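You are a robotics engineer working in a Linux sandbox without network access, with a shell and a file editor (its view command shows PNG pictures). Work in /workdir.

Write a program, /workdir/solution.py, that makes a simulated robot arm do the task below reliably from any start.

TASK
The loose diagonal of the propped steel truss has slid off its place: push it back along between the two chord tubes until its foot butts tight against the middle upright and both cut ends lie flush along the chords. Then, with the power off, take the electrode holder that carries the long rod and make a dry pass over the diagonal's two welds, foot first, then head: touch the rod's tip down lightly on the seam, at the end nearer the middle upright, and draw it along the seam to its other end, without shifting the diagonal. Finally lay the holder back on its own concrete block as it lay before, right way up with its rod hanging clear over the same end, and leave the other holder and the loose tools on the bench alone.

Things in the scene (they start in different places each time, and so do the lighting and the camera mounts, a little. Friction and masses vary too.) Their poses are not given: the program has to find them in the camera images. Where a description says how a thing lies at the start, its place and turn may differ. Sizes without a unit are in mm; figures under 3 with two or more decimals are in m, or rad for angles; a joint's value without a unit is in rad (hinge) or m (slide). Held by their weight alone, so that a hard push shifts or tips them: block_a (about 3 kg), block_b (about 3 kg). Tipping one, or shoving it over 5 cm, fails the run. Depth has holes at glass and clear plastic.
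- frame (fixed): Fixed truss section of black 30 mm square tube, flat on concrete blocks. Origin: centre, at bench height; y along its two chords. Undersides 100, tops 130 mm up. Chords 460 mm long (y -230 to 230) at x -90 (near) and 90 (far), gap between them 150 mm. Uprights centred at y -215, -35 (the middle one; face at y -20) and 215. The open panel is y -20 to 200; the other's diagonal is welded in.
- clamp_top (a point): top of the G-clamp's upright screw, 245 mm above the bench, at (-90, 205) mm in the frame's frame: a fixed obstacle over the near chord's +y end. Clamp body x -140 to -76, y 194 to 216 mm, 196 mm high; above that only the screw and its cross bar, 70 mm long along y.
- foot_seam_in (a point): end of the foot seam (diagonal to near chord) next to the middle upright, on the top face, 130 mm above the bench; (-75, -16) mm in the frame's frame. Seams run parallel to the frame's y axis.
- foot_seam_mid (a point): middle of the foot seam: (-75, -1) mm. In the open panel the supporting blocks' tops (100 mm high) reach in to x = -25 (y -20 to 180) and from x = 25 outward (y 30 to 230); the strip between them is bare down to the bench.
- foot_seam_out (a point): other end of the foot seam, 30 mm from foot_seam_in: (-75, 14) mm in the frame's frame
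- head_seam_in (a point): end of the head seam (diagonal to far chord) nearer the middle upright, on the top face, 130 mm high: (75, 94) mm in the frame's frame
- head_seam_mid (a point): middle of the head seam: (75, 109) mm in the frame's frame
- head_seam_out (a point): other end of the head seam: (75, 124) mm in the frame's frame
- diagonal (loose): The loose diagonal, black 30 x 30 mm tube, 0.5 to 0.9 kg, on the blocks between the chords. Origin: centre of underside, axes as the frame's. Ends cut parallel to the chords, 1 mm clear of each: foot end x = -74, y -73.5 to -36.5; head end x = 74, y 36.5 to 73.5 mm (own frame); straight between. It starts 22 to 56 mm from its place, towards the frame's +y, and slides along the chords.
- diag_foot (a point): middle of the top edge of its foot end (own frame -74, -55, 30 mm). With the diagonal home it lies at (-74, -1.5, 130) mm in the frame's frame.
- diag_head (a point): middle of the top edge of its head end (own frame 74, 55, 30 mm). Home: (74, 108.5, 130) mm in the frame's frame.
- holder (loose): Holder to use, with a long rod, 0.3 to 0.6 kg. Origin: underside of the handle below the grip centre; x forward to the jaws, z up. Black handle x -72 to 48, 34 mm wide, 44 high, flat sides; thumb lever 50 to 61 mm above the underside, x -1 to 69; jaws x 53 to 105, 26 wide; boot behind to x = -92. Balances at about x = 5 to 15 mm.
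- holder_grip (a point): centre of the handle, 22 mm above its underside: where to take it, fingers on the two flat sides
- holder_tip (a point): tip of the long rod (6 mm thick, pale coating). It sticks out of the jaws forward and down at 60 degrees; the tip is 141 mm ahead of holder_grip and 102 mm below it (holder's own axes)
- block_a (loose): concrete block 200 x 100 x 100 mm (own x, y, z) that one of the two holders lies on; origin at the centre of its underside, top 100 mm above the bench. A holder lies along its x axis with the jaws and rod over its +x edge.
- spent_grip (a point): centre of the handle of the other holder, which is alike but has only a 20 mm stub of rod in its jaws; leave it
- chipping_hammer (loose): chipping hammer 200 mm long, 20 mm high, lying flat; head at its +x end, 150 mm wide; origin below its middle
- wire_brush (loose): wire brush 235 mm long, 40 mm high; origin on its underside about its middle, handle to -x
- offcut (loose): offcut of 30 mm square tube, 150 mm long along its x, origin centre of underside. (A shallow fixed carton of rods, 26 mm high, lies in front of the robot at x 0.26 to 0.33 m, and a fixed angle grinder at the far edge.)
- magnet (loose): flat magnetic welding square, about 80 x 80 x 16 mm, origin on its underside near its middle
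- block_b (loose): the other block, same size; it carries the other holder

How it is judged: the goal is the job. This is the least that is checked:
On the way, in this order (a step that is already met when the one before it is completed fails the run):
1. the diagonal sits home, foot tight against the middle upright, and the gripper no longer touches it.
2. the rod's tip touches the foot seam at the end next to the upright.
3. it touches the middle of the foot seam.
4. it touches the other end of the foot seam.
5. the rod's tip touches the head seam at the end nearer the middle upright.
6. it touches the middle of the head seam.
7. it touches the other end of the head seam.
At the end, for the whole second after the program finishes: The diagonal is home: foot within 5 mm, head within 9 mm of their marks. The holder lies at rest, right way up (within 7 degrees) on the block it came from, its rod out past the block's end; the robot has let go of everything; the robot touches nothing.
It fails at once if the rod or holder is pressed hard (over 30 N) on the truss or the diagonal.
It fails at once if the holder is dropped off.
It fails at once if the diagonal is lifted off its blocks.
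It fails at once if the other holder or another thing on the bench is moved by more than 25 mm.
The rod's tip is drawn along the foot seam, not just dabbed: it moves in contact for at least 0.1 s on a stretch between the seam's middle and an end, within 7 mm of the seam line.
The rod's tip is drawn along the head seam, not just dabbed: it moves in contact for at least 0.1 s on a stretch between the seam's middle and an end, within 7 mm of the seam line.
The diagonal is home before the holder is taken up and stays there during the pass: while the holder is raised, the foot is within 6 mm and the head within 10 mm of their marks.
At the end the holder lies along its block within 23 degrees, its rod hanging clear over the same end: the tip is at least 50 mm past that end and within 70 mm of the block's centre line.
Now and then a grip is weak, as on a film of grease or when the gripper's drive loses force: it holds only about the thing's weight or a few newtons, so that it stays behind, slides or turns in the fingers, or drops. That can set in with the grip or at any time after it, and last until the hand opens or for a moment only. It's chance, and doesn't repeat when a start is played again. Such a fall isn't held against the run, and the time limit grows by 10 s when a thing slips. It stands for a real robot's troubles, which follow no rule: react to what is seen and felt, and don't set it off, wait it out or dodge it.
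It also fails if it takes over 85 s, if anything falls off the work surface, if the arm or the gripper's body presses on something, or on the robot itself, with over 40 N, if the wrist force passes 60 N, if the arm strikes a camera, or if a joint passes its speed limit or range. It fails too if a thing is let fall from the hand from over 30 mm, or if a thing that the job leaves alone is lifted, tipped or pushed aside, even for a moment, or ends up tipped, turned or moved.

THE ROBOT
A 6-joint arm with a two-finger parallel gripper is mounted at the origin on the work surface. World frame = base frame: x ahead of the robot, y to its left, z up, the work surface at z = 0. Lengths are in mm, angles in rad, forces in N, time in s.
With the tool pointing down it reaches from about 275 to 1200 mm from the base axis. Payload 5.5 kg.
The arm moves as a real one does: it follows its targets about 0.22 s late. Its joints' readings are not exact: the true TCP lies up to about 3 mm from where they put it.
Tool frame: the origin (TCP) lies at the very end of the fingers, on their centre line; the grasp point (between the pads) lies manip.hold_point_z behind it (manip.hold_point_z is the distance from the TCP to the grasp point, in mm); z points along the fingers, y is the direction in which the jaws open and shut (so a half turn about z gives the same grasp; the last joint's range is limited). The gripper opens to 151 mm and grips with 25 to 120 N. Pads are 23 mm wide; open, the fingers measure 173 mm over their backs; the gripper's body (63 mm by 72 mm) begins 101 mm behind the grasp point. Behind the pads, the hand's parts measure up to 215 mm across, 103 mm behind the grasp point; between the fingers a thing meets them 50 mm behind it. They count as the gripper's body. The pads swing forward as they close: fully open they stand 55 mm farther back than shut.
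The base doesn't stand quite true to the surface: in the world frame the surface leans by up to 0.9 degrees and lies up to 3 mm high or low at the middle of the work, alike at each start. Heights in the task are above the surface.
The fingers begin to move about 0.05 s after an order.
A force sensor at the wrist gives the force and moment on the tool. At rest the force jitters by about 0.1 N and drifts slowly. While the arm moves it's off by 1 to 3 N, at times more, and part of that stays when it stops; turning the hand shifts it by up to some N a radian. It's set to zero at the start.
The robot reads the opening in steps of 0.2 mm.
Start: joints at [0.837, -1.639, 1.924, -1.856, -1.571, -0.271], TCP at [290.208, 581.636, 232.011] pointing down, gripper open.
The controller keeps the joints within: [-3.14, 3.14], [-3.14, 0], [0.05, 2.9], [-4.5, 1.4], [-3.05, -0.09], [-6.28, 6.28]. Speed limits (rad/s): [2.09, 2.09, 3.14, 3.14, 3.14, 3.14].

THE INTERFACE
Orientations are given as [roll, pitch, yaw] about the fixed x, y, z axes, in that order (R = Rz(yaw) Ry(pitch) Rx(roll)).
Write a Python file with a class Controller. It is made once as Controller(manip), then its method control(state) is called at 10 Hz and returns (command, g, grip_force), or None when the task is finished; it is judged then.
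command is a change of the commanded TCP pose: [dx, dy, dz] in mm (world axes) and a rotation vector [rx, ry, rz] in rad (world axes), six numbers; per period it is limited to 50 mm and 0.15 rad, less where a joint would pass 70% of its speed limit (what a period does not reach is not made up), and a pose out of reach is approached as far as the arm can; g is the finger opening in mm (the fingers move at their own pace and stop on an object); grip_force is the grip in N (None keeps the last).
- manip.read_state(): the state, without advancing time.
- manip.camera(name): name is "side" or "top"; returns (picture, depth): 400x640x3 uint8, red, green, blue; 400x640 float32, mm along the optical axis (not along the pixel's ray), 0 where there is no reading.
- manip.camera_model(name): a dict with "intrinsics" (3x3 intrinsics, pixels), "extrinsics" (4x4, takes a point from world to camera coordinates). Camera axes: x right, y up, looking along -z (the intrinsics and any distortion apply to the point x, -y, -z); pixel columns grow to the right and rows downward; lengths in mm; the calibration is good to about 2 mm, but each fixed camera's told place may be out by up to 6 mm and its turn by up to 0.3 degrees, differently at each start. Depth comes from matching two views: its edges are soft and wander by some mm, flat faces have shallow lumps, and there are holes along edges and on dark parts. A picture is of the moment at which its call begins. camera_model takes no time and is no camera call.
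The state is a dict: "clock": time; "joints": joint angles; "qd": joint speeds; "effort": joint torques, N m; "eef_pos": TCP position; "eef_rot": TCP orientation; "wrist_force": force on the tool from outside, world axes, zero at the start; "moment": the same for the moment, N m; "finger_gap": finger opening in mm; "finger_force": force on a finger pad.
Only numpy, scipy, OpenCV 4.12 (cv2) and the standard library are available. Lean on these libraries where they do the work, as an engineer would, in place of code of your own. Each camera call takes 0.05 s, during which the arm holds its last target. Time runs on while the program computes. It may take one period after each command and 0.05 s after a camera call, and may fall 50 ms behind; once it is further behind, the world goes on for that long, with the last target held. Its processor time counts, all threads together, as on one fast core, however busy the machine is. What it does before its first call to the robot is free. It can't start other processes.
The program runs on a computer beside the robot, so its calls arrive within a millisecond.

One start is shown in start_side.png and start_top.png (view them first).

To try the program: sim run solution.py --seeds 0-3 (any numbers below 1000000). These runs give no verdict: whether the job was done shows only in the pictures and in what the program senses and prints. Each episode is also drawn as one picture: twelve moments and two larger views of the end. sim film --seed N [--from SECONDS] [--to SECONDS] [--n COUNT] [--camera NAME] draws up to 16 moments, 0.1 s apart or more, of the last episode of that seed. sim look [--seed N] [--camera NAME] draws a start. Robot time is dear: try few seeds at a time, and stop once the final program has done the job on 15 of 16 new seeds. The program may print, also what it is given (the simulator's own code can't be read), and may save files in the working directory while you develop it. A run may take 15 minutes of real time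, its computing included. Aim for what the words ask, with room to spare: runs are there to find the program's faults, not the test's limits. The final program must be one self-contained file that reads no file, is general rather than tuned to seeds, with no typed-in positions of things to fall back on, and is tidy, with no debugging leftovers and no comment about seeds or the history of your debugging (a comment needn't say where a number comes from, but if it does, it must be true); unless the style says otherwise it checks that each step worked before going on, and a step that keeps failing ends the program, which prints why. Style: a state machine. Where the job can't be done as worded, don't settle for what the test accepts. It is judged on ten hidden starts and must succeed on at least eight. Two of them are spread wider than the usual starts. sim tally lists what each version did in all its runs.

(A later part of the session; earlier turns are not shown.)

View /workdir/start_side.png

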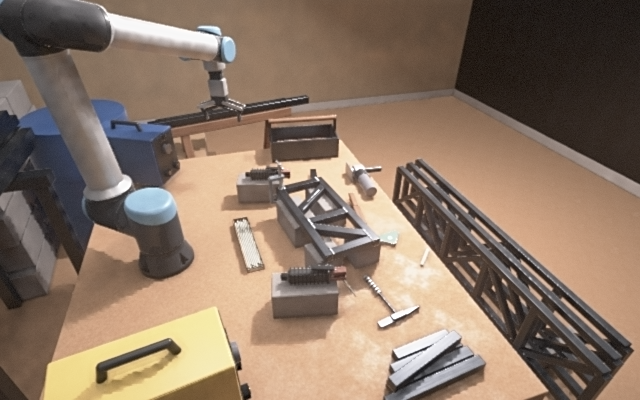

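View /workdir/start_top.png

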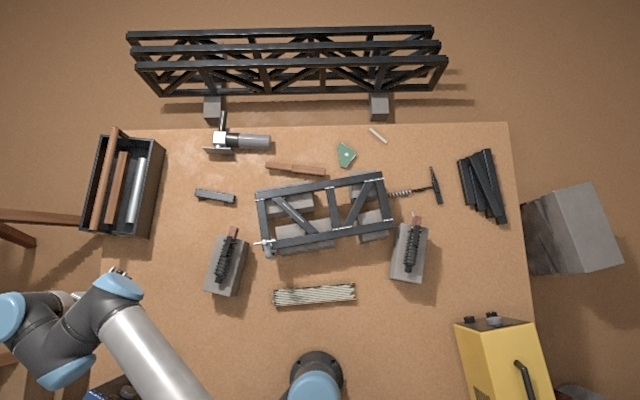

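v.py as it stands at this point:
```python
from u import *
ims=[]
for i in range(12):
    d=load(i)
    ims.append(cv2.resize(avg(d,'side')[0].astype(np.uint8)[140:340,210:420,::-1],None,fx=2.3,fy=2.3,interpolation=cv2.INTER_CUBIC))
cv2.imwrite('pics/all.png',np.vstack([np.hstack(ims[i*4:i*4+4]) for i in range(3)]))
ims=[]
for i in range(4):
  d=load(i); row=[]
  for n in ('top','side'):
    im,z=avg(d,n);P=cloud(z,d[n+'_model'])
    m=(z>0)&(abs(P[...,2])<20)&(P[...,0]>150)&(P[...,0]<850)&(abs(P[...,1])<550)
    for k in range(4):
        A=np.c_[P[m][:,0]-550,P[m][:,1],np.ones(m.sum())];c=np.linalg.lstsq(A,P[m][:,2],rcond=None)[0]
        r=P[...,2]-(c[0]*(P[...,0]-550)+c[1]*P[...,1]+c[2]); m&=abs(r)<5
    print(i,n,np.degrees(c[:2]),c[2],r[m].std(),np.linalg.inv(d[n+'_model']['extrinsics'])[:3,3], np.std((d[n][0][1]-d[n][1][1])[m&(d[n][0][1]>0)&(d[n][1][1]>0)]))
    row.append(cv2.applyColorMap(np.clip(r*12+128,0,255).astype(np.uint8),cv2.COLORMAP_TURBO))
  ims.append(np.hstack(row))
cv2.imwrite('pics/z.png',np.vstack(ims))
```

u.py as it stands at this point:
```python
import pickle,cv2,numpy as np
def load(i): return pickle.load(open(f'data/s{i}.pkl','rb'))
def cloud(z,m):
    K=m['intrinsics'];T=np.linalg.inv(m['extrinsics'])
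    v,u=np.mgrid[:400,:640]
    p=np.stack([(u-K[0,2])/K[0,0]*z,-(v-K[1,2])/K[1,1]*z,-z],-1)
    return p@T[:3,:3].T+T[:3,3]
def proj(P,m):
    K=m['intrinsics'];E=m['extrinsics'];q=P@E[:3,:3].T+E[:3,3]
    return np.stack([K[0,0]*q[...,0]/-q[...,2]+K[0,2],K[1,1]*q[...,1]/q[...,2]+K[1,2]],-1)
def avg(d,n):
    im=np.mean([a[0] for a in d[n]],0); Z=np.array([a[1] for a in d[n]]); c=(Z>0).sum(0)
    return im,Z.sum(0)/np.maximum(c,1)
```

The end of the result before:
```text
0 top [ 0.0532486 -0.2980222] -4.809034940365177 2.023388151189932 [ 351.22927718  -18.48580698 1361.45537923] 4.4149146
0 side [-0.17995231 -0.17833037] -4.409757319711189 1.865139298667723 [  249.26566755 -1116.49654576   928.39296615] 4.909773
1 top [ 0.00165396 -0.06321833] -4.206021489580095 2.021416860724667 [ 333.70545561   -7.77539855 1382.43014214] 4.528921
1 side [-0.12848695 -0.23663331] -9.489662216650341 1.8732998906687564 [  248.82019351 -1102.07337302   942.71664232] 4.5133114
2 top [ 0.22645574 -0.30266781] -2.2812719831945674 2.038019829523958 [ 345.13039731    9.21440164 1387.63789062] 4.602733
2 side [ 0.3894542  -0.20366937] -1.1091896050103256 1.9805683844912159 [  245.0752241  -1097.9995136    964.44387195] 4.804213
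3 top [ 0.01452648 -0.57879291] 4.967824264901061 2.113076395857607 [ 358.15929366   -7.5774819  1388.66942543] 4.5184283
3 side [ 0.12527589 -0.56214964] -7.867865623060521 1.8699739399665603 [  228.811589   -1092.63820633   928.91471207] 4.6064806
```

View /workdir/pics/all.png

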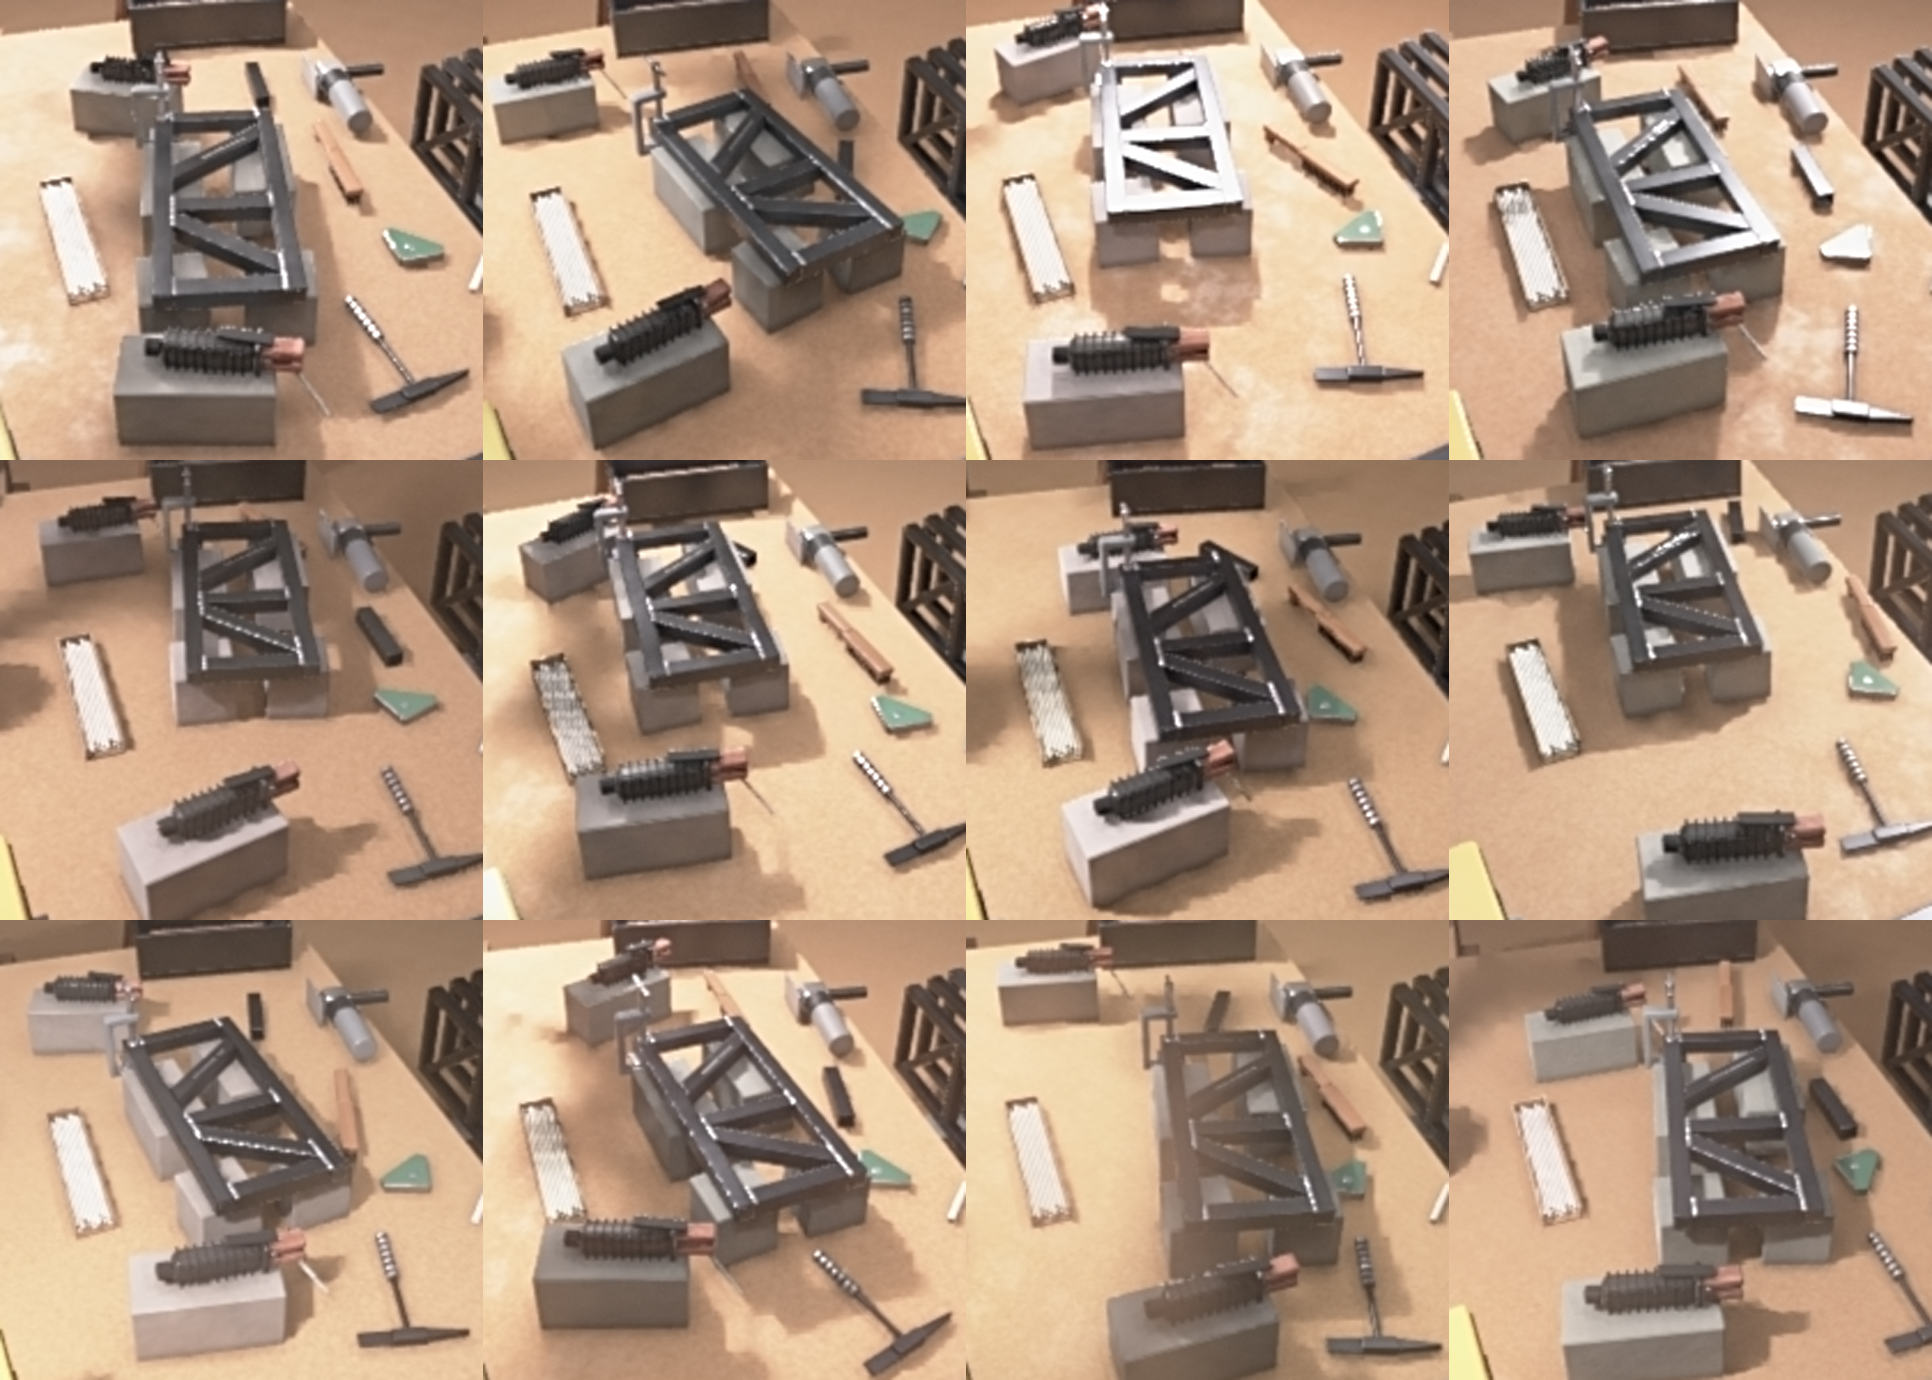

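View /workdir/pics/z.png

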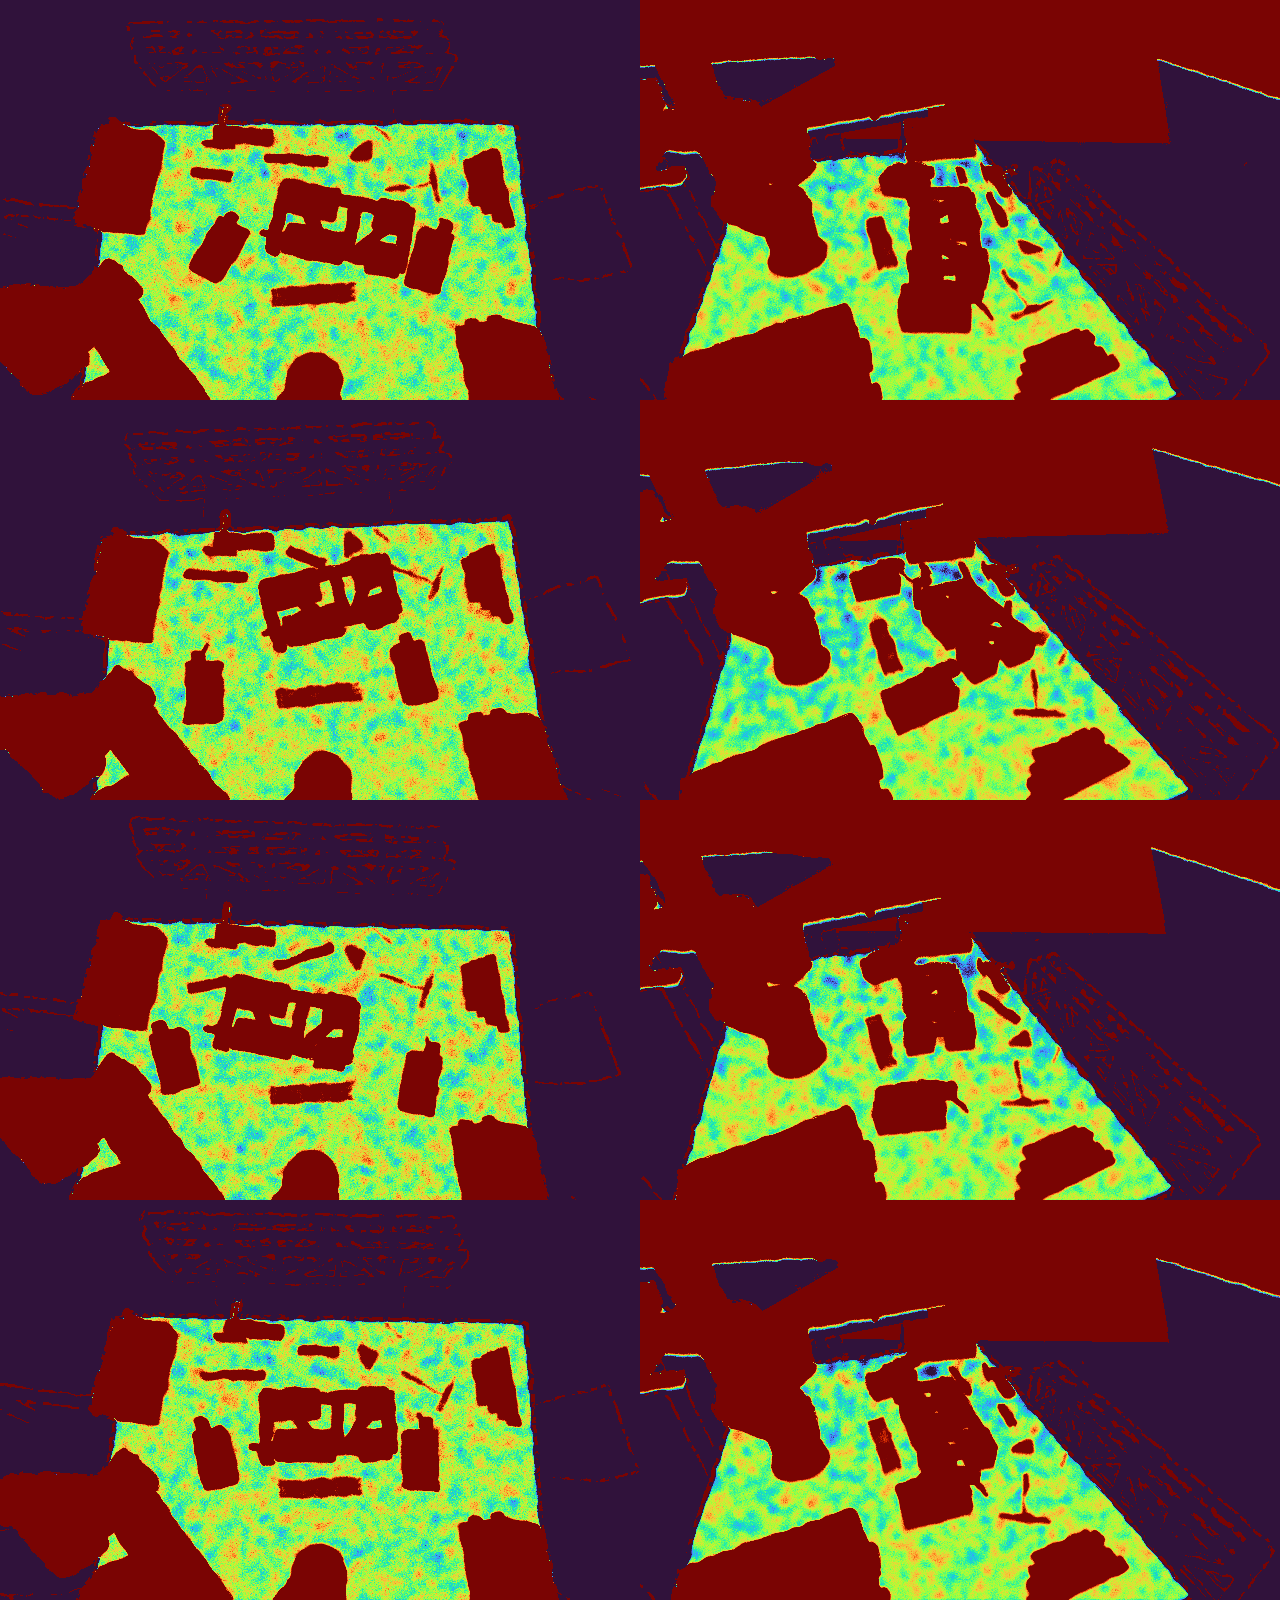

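```bash
cd /workdir; cat > v.py <<'E'
from u import *
ims=[]
for i in (0,1,5,6):
    d=load(i); m=d['top_model']
    im,z=avg(d,'top');P=cloud(z,m)
    k=(z>0)&(abs(P[...,2])<20)&(P[...,0]>150)&(P[...,0]<850)&(abs(P[...,1])<550)
    for _ in range(4):
        A=np.c_[P[k][:,:2],np.ones(k.sum())];c=np.linalg.lstsq(A,P[k][:,2],rcond=None)[0]
        r=P[...,2]-(c[0]*P[...,0]+c[1]*P[...,1]+c[2]); k&=abs(r)<5
    X,Y=np.meshgrid(np.arange(800,250,-1.2),np.arange(560,-560,-1.2),indexing='ij')
    uv=proj(np.stack([X,Y,c[0]*X+c[1]*Y+c[2]+130],-1),m).astype(np.float32)
    a=cv2.remap(im.astype(np.uint8),uv[...,0],uv[...,1],cv2.INTER_CUBIC)[...,::-1]
    r[z==0]=0
    h=cv2.remap(r.astype(np.float32),uv[...,0],uv[...,1],cv2.INTER_NEAREST)
    ims.append(np.hstack([a,cv2.applyColorMap(np.clip((h-70)*2.55,0,255).astype(np.uint8),cv2.COLORMAP_TURBO)]))
cv2.imwrite('pics/z.png',np.vstack(ims))
E
python3 v.py
```

View /workdir/pics/z.png

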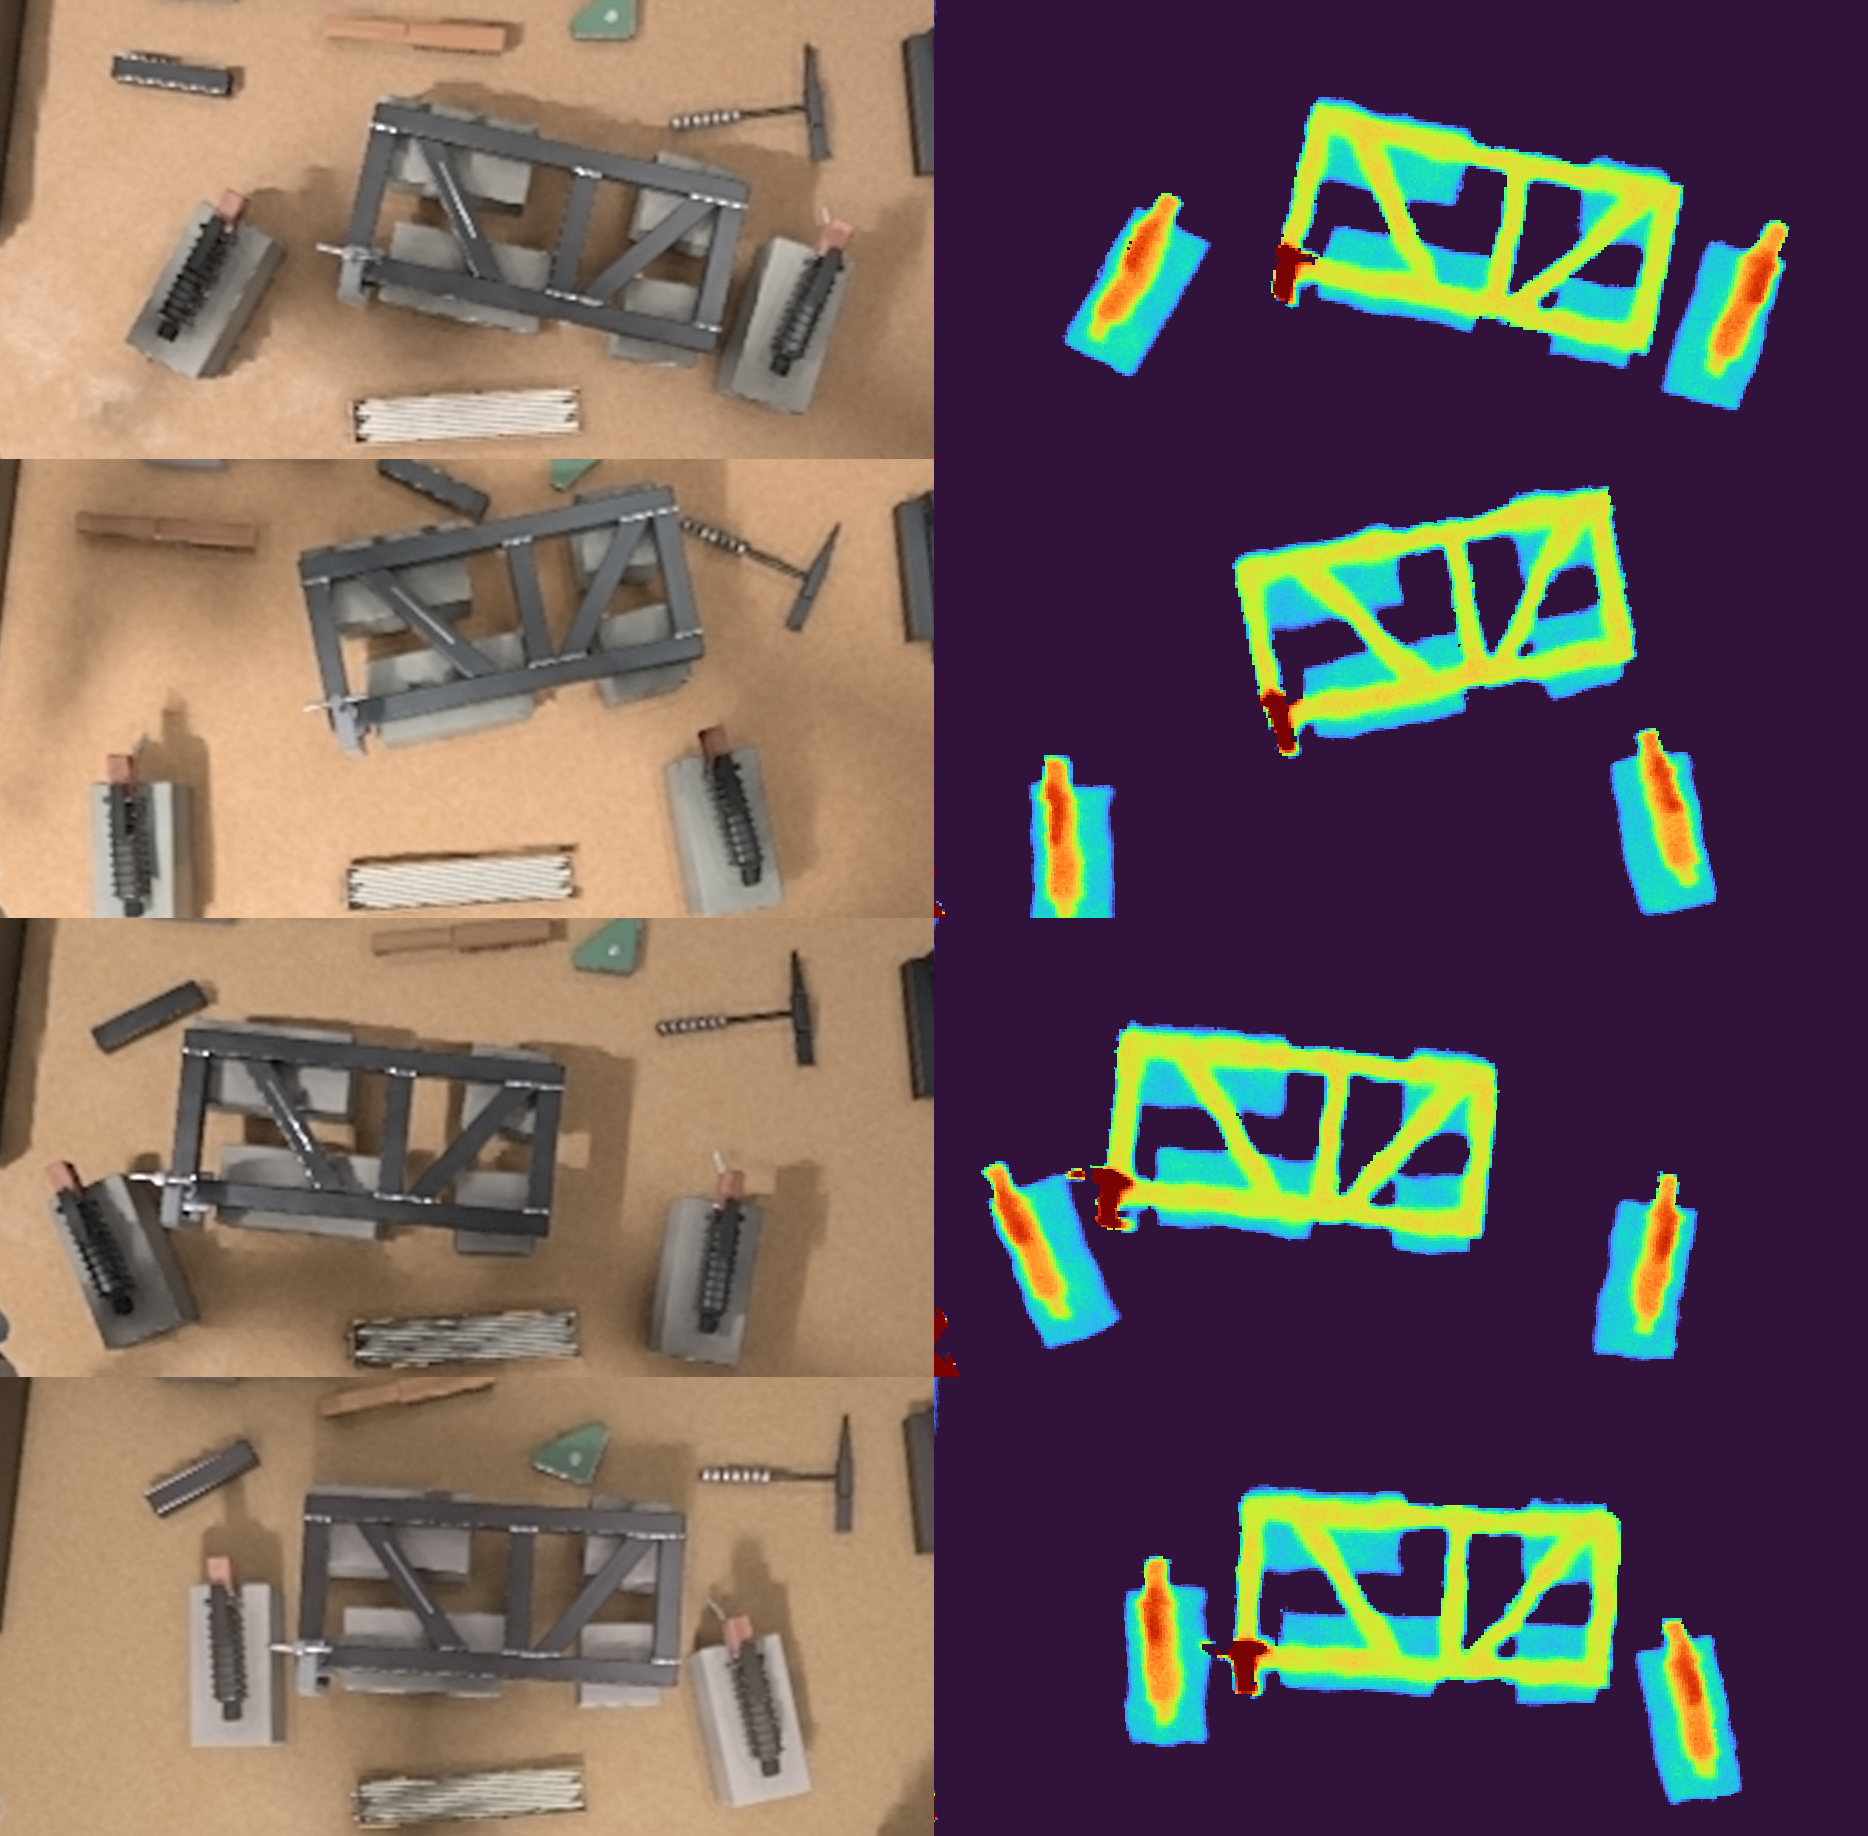

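```bash
cd /workdir; cat > p_head.py <<'E'
"""Seat the truss's loose diagonal, make a dry pass over its two seams, put the holder back.

The cameras give rough poses; touch gives the fine ones. Units: mm, rad, N, s.
"""
from collections import deque
from dataclasses import dataclass

import cv2
import numpy as np
from scipy import ndimage, optimize
from scipy.spatial.transform import Rotation

cv2.setNumThreads(1)

DT = 0.1
EX, EY, EZ = np.eye(3)


def rectangle(x0, x1, y0, y1):
    return np.array([(x0, y0), (x1, y0), (x1, y1), (x0, y1)], float)


# The truss, in its own frame (outlines run anticlockwise).
TUBE_BOTTOM, TUBE_TOP = 100.0, 130.0
CHORD_FACE_X, UPRIGHT_FACE_Y = 75.0, -20.0
TUBES = [rectangle(-105, -75, -230, 230), rectangle(75, 105, -230, 230)] + [
    rectangle(-75, 75, y - 15, y + 15) for y in (-215, -35, 215)]
DIAGONAL = np.array([(-74, -73.5), (74, 36.5), (74, 73.5), (-74, -36.5)])
DIAGONAL_HOME_Y = 53.5
SEAMS = {"foot": (-75.0, -16.0, 14.0), "head": (75.0, 94.0, 124.0)}  # x, y from, y to

# The holder and its block, in their own frames; parts are (outline, top).
HOLDER_PARTS = [(rectangle(-92, -72, -11, 11), 33), (rectangle(48, 105, -13, 13), 37),
                (rectangle(-72, 48, -17, 17), 44), (rectangle(-1, 69, -9, 9), 58)]
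HOLDER_TIP = np.array([141.0, 0.0, -80.0])
ROD_AXIS = np.array([0.5, 0.0, -np.sqrt(0.75)])
ROD_RADIUS = 3.0
BLOCK, BLOCK_TOP = rectangle(-100, 100, -50, 50), 100.0


class Failure(Exception):
    """The job cannot go on; the message says why."""


@dataclass
class Pose:
    """A rigid placement: origin p and axes R."""
    p: np.ndarray
    R: np.ndarray

    def __call__(self, local):
        return np.asarray(local, float) @ self.R.T + self.p

    def __matmul__(self, other):
        return Pose(self(other.p), self.R @ other.R)

    def inverse(self):
        return Pose(-self.R.T @ self.p, self.R.T)

    def shifted(self, offset):
        return Pose(self.p + offset, self.R)

    @property
    def yaw(self):
        return np.arctan2(self.R[1, 0], self.R[0, 0])


def turn(vector):
    return Rotation.from_rotvec(vector).as_matrix()


def flat_pose(x, y, yaw, z=0.0):
    return Pose(np.array([x, y, z], float), turn(yaw * EZ))


E
cat > p_vision.py <<'E'
# ---------------------------------------------------------------- vision

class View:
    """A few averaged pictures from one camera, with 3-D points measured from the bench."""
    CELL = 3.0
    CORNER = np.array([60.0, -780.0])
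    SHAPE = (330, 520)

    def __init__(self, manip, name, frames, bench=None):
        shots = [manip.camera(name) for _ in range(frames)]
        model = manip.camera_model(name)
        self.K = np.asarray(model["intrinsics"])
        to_camera = np.asarray(model["extrinsics"])
        self.colour = np.mean([s[0] for s in shots], axis=0, dtype=np.float32)
        depths = np.array([s[1] for s in shots])
        self.depth = depths.sum(0) / np.maximum((depths > 0).sum(0), 1)
        self.valid = self.depth > 0
        v, u = np.indices(self.depth.shape)
        rays = np.dstack([(u - self.K[0, 2]) / self.K[0, 0], (self.K[1, 2] - v) / self.K[1, 1],
                          -np.ones(u.shape)])
        local = rays * self.depth[..., None]
        camera = Pose(to_camera[:3, 3], to_camera[:3, :3]).inverse()
        self.bench = bench or self._fit_bench(camera(local[::3, ::3][self.valid[::3, ::3]]))
        self.camera = self.bench.inverse() @ camera
        self.points = self.camera(local)

    @staticmethod
    def _fit_bench(points):
        points = points[(np.abs(points[:, 0] - 500) < 400) & (np.abs(points[:, 1]) < 600)]
        rows = np.c_[points[:, :2], np.ones(len(points))]
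        plane = np.zeros(3)
        for band in (25, 12, 6, 5):
            near = np.abs(points[:, 2] - rows @ plane) < band
            plane = np.linalg.lstsq(rows[near], points[near, 2], rcond=None)[0]
        return Pose(plane[2] * EZ, turn([plane[1], -plane[0], 0.0]))

    def pixels(self, points):
        q = self.camera.inverse()(points)
        return np.stack([self.K[0, 2] - self.K[0, 0] * q[..., 0] / q[..., 2],
                         self.K[1, 2] + self.K[1, 1] * q[..., 1] / q[..., 2]], axis=-1)

    def sample(self, image, points):
        """Values of a picture-sized array where the given 3-D points appear."""
        uv = self.pixels(points).astype(np.float32).reshape(-1, points.shape[-2], 2)
        values = cv2.remap(image, uv, None, cv2.INTER_LINEAR, borderMode=cv2.BORDER_REPLICATE)
        return values.reshape(points.shape[:-1] + image.shape[2:])

    def height_map(self):
        """Heights above the bench on a grid whose rows run along x."""
        points = self.points[self.valid]
        cells = np.rint((points[:, :2] - self.CORNER) / self.CELL).astype(int)
        inside = ((cells >= 0) & (cells < self.SHAPE)).all(1)
        heights = np.zeros(self.SHAPE, np.float32)
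        np.maximum.at(heights, tuple(cells[inside].T), points[inside, 2].astype(np.float32))
        return cv2.morphologyEx(heights, cv2.MORPH_CLOSE, np.ones((3, 3), np.uint8))


def heights_at(heights, points):
    cells = (points[..., :2] - View.CORNER) / View.CELL
    return ndimage.map_coordinates(heights, np.moveaxis(cells, -1, 0), order=1)


def grid(x0, x1, y0, y1, step=3.0):
    x, y = np.meshgrid(np.arange(x0, x1 + 0.1, step), np.arange(y0, y1 + 0.1, step))
    return np.c_[x.ravel(), y.ravel(), np.zeros(x.size)]


def search_shape(heights, parts, low, high, step):
    """Best match and best yaw of a shape made of (outline, top) parts, at each coarse cell."""
    cell = 2 * View.CELL
    coarse = cv2.GaussianBlur(np.clip(heights, low, high) - low, (0, 0), 1.5)[::2, ::2]
    half = int(max(np.hypot(*outline.T).max() for outline, _ in parts) / cell) + 3
    coarse = np.pad(coarse, half)
    scores, yaws = [], np.arange(-np.pi, np.pi, step)
    for yaw in yaws:
        template = np.zeros((2 * half + 1,) * 2, np.float32)
        for outline, top in parts:
            corners = outline @ turn(yaw * EZ)[:2, :2].T / cell + half
            cv2.fillConvexPoly(template, np.rint(corners[:, ::-1] * 16).astype(np.int32),
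                               float(top - low), shift=4)
        scores.append(cv2.matchTemplate(coarse, cv2.GaussianBlur(template, (0, 0), 0.7),
                                        cv2.TM_CCOEFF_NORMED))
    return np.max(scores, axis=0), yaws[np.argmax(scores, axis=0)]


def best_cell(scores, yaws):
    cell = np.unravel_index(scores.argmax(), scores.shape)
    return np.r_[View.CORNER + 2 * View.CELL * np.array(cell), yaws[cell]], scores[cell]


def fit_shape(heights, parts, low, high, guess, samples):
    """Refine (x, y, yaw) so that the parts match the height map; also gives the mean misfit."""
    model = np.full(len(samples), low, float)
    for outline, top in parts:
        along = np.roll(outline, -1, axis=0) - outline
        inward = np.c_[-along[:, 1], along[:, 0]] / np.hypot(*along.T)[:, None]
        depth = (samples[:, :2] @ inward.T - (outline * inward).sum(1)).min(1)
        model = np.maximum(model, low + (min(top, high) - low) * (1 + np.tanh(depth / 4)) / 2)
    smooth = cv2.GaussianBlur(np.clip(heights, low, high), (0, 0), 1.0).astype(float)
    fit = optimize.least_squares(lambda q: heights_at(smooth, flat_pose(*q)(samples)) - model,
                                 guess, x_scale=[1, 1, 0.01], loss="soft_l1", f_scale=5,
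                                 xtol=1e-4, max_nfev=30)
    return fit.x, np.abs(fit.fun).mean()


def silhouette(view, pose, edges):
    """Points on, and outward normals of, the outline that tube sides show to the camera."""
    eye = pose.inverse()(view.camera.p)
    points, normals = [], []
    for a, b in edges:
        length = np.hypot(*(b - a))
        normal = np.array([b[1] - a[1], a[0] - b[0], 0.0]) / length
        z = TUBE_BOTTOM if (eye[:2] - a) @ normal[:2] > 0 else TUBE_TOP
        for s in np.arange(10, length - 10, 4.0):
            points.append(np.r_[a + (b - a) * s / length, z])
            normals.append(normal)
    return np.array(points), np.array(normals)


def edge_strength(view, points, normals):
    step = view.sample(view.colour, points + 2.5 * normals) - view.sample(
        view.colour, points - 2.5 * normals)
    return np.minimum(np.linalg.norm(step, axis=-1), 90).mean(-1)


def find_frame(view, heights):
    parts = [(tube, TUBE_TOP) for tube in TUBES] + [(DIAGONAL + (0, 90), TUBE_TOP)]
    guess, score = best_cell(*search_shape(heights, parts, 105, TUBE_TOP, np.radians(5)))
    if score < 0.45:
        raise Failure("the truss is not in the top camera's picture")
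    samples = grid(-126, 126, -252, 252, 4.0)
    samples = samples[(np.abs(samples[:, 0]) > 60) | (np.abs(samples[:, 1]) > 185)
                      | (np.abs(samples[:, 1] + 35) < 30)]
    guess, _ = fit_shape(heights, parts[:-1], 105, TUBE_TOP, guess, samples)
    edges = [(t[i], t[(i + 1) % 4]) for t in TUBES for i in range(4)
             if np.hypot(*(t[i] - t[(i + 1) % 4])) > 100]
    points, normals = silhouette(view, flat_pose(*guess), edges)

    def cost(q):
        pose = flat_pose(*q)
        return -edge_strength(view, pose(points), normals @ pose.R.T)

    simplex = guess + np.vstack([np.zeros(3), np.diag([2, 2, 0.01])])
    return flat_pose(*optimize.minimize(cost, guess, method="Nelder-Mead", options={
        "initial_simplex": simplex, "xatol": 0.02, "fatol": 0.01}).x)


def find_diagonal(view, heights, frame):
    """How far the diagonal's foot and head halves lie from home along +y; None if hidden."""
    gaps = np.arange(-10, 75, 0.5)
    x = np.arange(-57, 58, 3.0)
    axis = np.c_[x, DIAGONAL_HOME_Y + x * 110 / 148, np.zeros(len(x))]
    lines = axis + gaps[:, None, None] * EY

    def level(dy):
        return np.clip(heights_at(heights, frame(lines + dy * EY)), 105, TUBE_TOP)

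    profile = sum(level(dy) for dy in (-10, 0, 10)) / 3 - (level(-27) + level(27)) / 2
    rough = gaps[profile.mean(1).argmax()]
    seen = heights_at(heights, frame(axis + rough * EY))
    if np.mean(np.abs(seen - TUBE_TOP) < 12) < 0.85:
        return None
    outline = DIAGONAL + (0, DIAGONAL_HOME_Y + rough)
    points, normals = silhouette(view, frame, [outline[:2], outline[2:]])
    shifts = np.arange(-8, 8.1, 0.25)
    return np.array([rough + shifts[edge_strength(
        view, frame(points[half] + shifts[:, None, None] * EY), normals[half] @ frame.R.T).argmax()]
        for half in (points[:, 0] < 0, points[:, 0] > 0)])


def fit_holder(heights, guess, floor=BLOCK_TOP):
    parts = [(outline, floor + top) for outline, top in HOLDER_PARTS]
    q, misfit = fit_shape(heights, parts, floor + 6, floor + 60, guess, grid(-111, 120, -33, 33))
    return flat_pose(*q, floor), misfit


def find_stands(heights, frame):
    """The two (holder, block) pairs."""
    heights = heights.copy()
    corners = (frame(np.c_[rectangle(-145, 130, -238, 245), np.zeros(4)])[:, :2]
               - View.CORNER) / View.CELL
    cv2.fillConvexPoly(heights, np.rint(corners[:, ::-1]).astype(np.int32), 0.0)
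    parts = [(BLOCK - (28, 0), BLOCK_TOP)] + [(o, BLOCK_TOP + top) for o, top in HOLDER_PARTS]
    scores, yaws = search_shape(heights, parts, 50, 200, np.radians(10))
    stands = []
    while len(stands) < 2:
        guess, score = best_cell(scores, yaws)
        if score < 0.5:
            raise Failure("could not find two holders on their blocks")
        cell = np.unravel_index(scores.argmax(), scores.shape)
        cv2.circle(scores, (int(cell[1]), int(cell[0])), 20, 0.0, -1)
        centre = flat_pose(*guess)(-28 * EX)
        q, _ = fit_shape(heights, [(BLOCK, BLOCK_TOP)], 70, BLOCK_TOP, np.r_[centre[:2], guess[2]],
                         grid(-120, 120, -70, 70, 4.0))
        holder, misfit = min((fit_holder(heights, np.r_[flat_pose(*q)(28 * side * EX)[:2],
                                                        q[2] + np.arccos(side)])
                              for side in (1, -1)), key=lambda fit: fit[1])
        if misfit < 6:
            stands.append((holder, flat_pose(*q[:2], q[2] + np.pi * (np.cos(q[2] - holder.yaw) < 0))))
    return stands


def rod_evidence(view, holder):
    """How clearly a pale or raised streak shows where this holder's long rod would be."""
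    rod = HOLDER_TIP - np.arange(4, 66, 3.0)[:, None] * ROD_AXIS
    sight = holder(rod.mean(0)) - view.camera.p
    across = np.cross(sight, holder.R @ ROD_AXIS)
    across /= np.linalg.norm(across)
    shifts = np.arange(-15, 15.1, 1.0)[:, None, None, None] + np.outer(
        np.linspace(-3, 3, 5), np.linspace(-1, 1, len(rod)))[..., None]
    lines = holder(rod) + shifts * across
    blueness = view.colour[..., 2] / (view.colour[..., 0] + 5)

    def ridge(image, width):
        on, left, right = (view.sample(image, lines + s * width * across) for s in (0, -1, 1))
        return on - np.maximum(left, right)

    nearness = -np.where(view.valid, view.depth, ndimage.maximum_filter(view.depth, 3)).astype(np.float32)
    return (np.median(ridge(blueness, 9), axis=-1).max(), np.median(ridge(view.colour[...,2].copy(), 7), axis=-1).max(),
            np.median(ridge(nearness, 14), axis=-1).max())


E
cat > tv.py <<'E'
import sys,time,pickle,glob,re
exec(open('p_head.py').read()+open('p_vision.py').read())
np.set_printoptions(precision=2,suppress=True,linewidth=200)
class M:
    def __init__(s,d): s.d=d;s.i=0
    def camera(s,n): s.i+=1; return s.d[n][s.i%len(s.d[n])]
    def camera_model(s,n): return s.d[n+'_model']
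ims=[]
for i in range(12):
    m=M(pickle.load(open(f'data/s{i}.pkl','rb')))
    t=time.process_time()
    top=View(m,'top',4); side=View(m,'side',4); H=top.height_map(); t1=time.process_time()
    fr=find_frame(top,H); dg=find_diagonal(top,H,fr); t2=time.process_time()
    st=find_stands(H,fr); t3=time.process_time()
    print(i,fr.p,np.degrees(fr.yaw).round(1),dg,np.array([t1-t,t2-t1,t3-t2]))
    for h,b in st:
        print('    ',h.p,np.degrees(h.yaw).round(1),(b.inverse()@h).p,np.degrees((b.inverse()@h).yaw).round(1),round(fit_holder(H,np.r_[h.p[:2],h.yaw])[1],1),np.array(rod_evidence(top,h)),np.array(rod_evidence(side,h)))
    S=4;im=cv2.resize(top.colour.astype(np.uint8)[...,::-1],None,fx=S,fy=S,interpolation=cv2.INTER_CUBIC)
    def dr(pose,o,z,c): cv2.polylines(im,[np.rint((top.pixels(pose(np.c_[o,np.full(len(o),z)]))+.5)*S-.5).astype(np.int32)],True,c,1)
    for tb in TUBES+[DIAGONAL+(0,53.5+dg.mean())]: dr(fr,tb,130,(0,255,0))
    for h,b in st:
        dr(b,BLOCK,100,(255,0,0))
        for o,tp in HOLDER_PARTS: dr(h,o,tp,(0,255,255))
    ims.append(im[140*S:330*S,160*S:490*S])
cv2.imwrite('pics/z.png',np.vstack(ims[:2]+ims[6:7]))
E
OMP_NUM_THREADS=1 OPENBLAS_NUM_THREADS=1 python3 tv.py
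```

View /workdir/pics/z.png

```text
0 [ 858.66 -621.33    0.  ] -94.6 None [0.12 0.28 0.9 ]
     [475.15 321.51 100.  ] -27.9 [ 15.97   3.27 100.  ] 2.0 3.7 [0.01 0.27 0.69] [ -0.    -0.81 -22.56]
     [ 438.26 -413.65  100.  ] -24.0 [ 28.51  -4.52 100.  ] -6.1 3.1 [ 0.08 35.59 23.09] [ 0.08 28.17 18.69]
Traceback (most recent call last):
  File "/workdir/tv.py", line 20, in <module>
    for tb in TUBES+[DIAGONAL+(0,53.5+dg.mean())]: dr(fr,tb,130,(0,255,0))
                                      ^^^^^^^
AttributeError: 'NoneType' object has no attribute 'mean'
```

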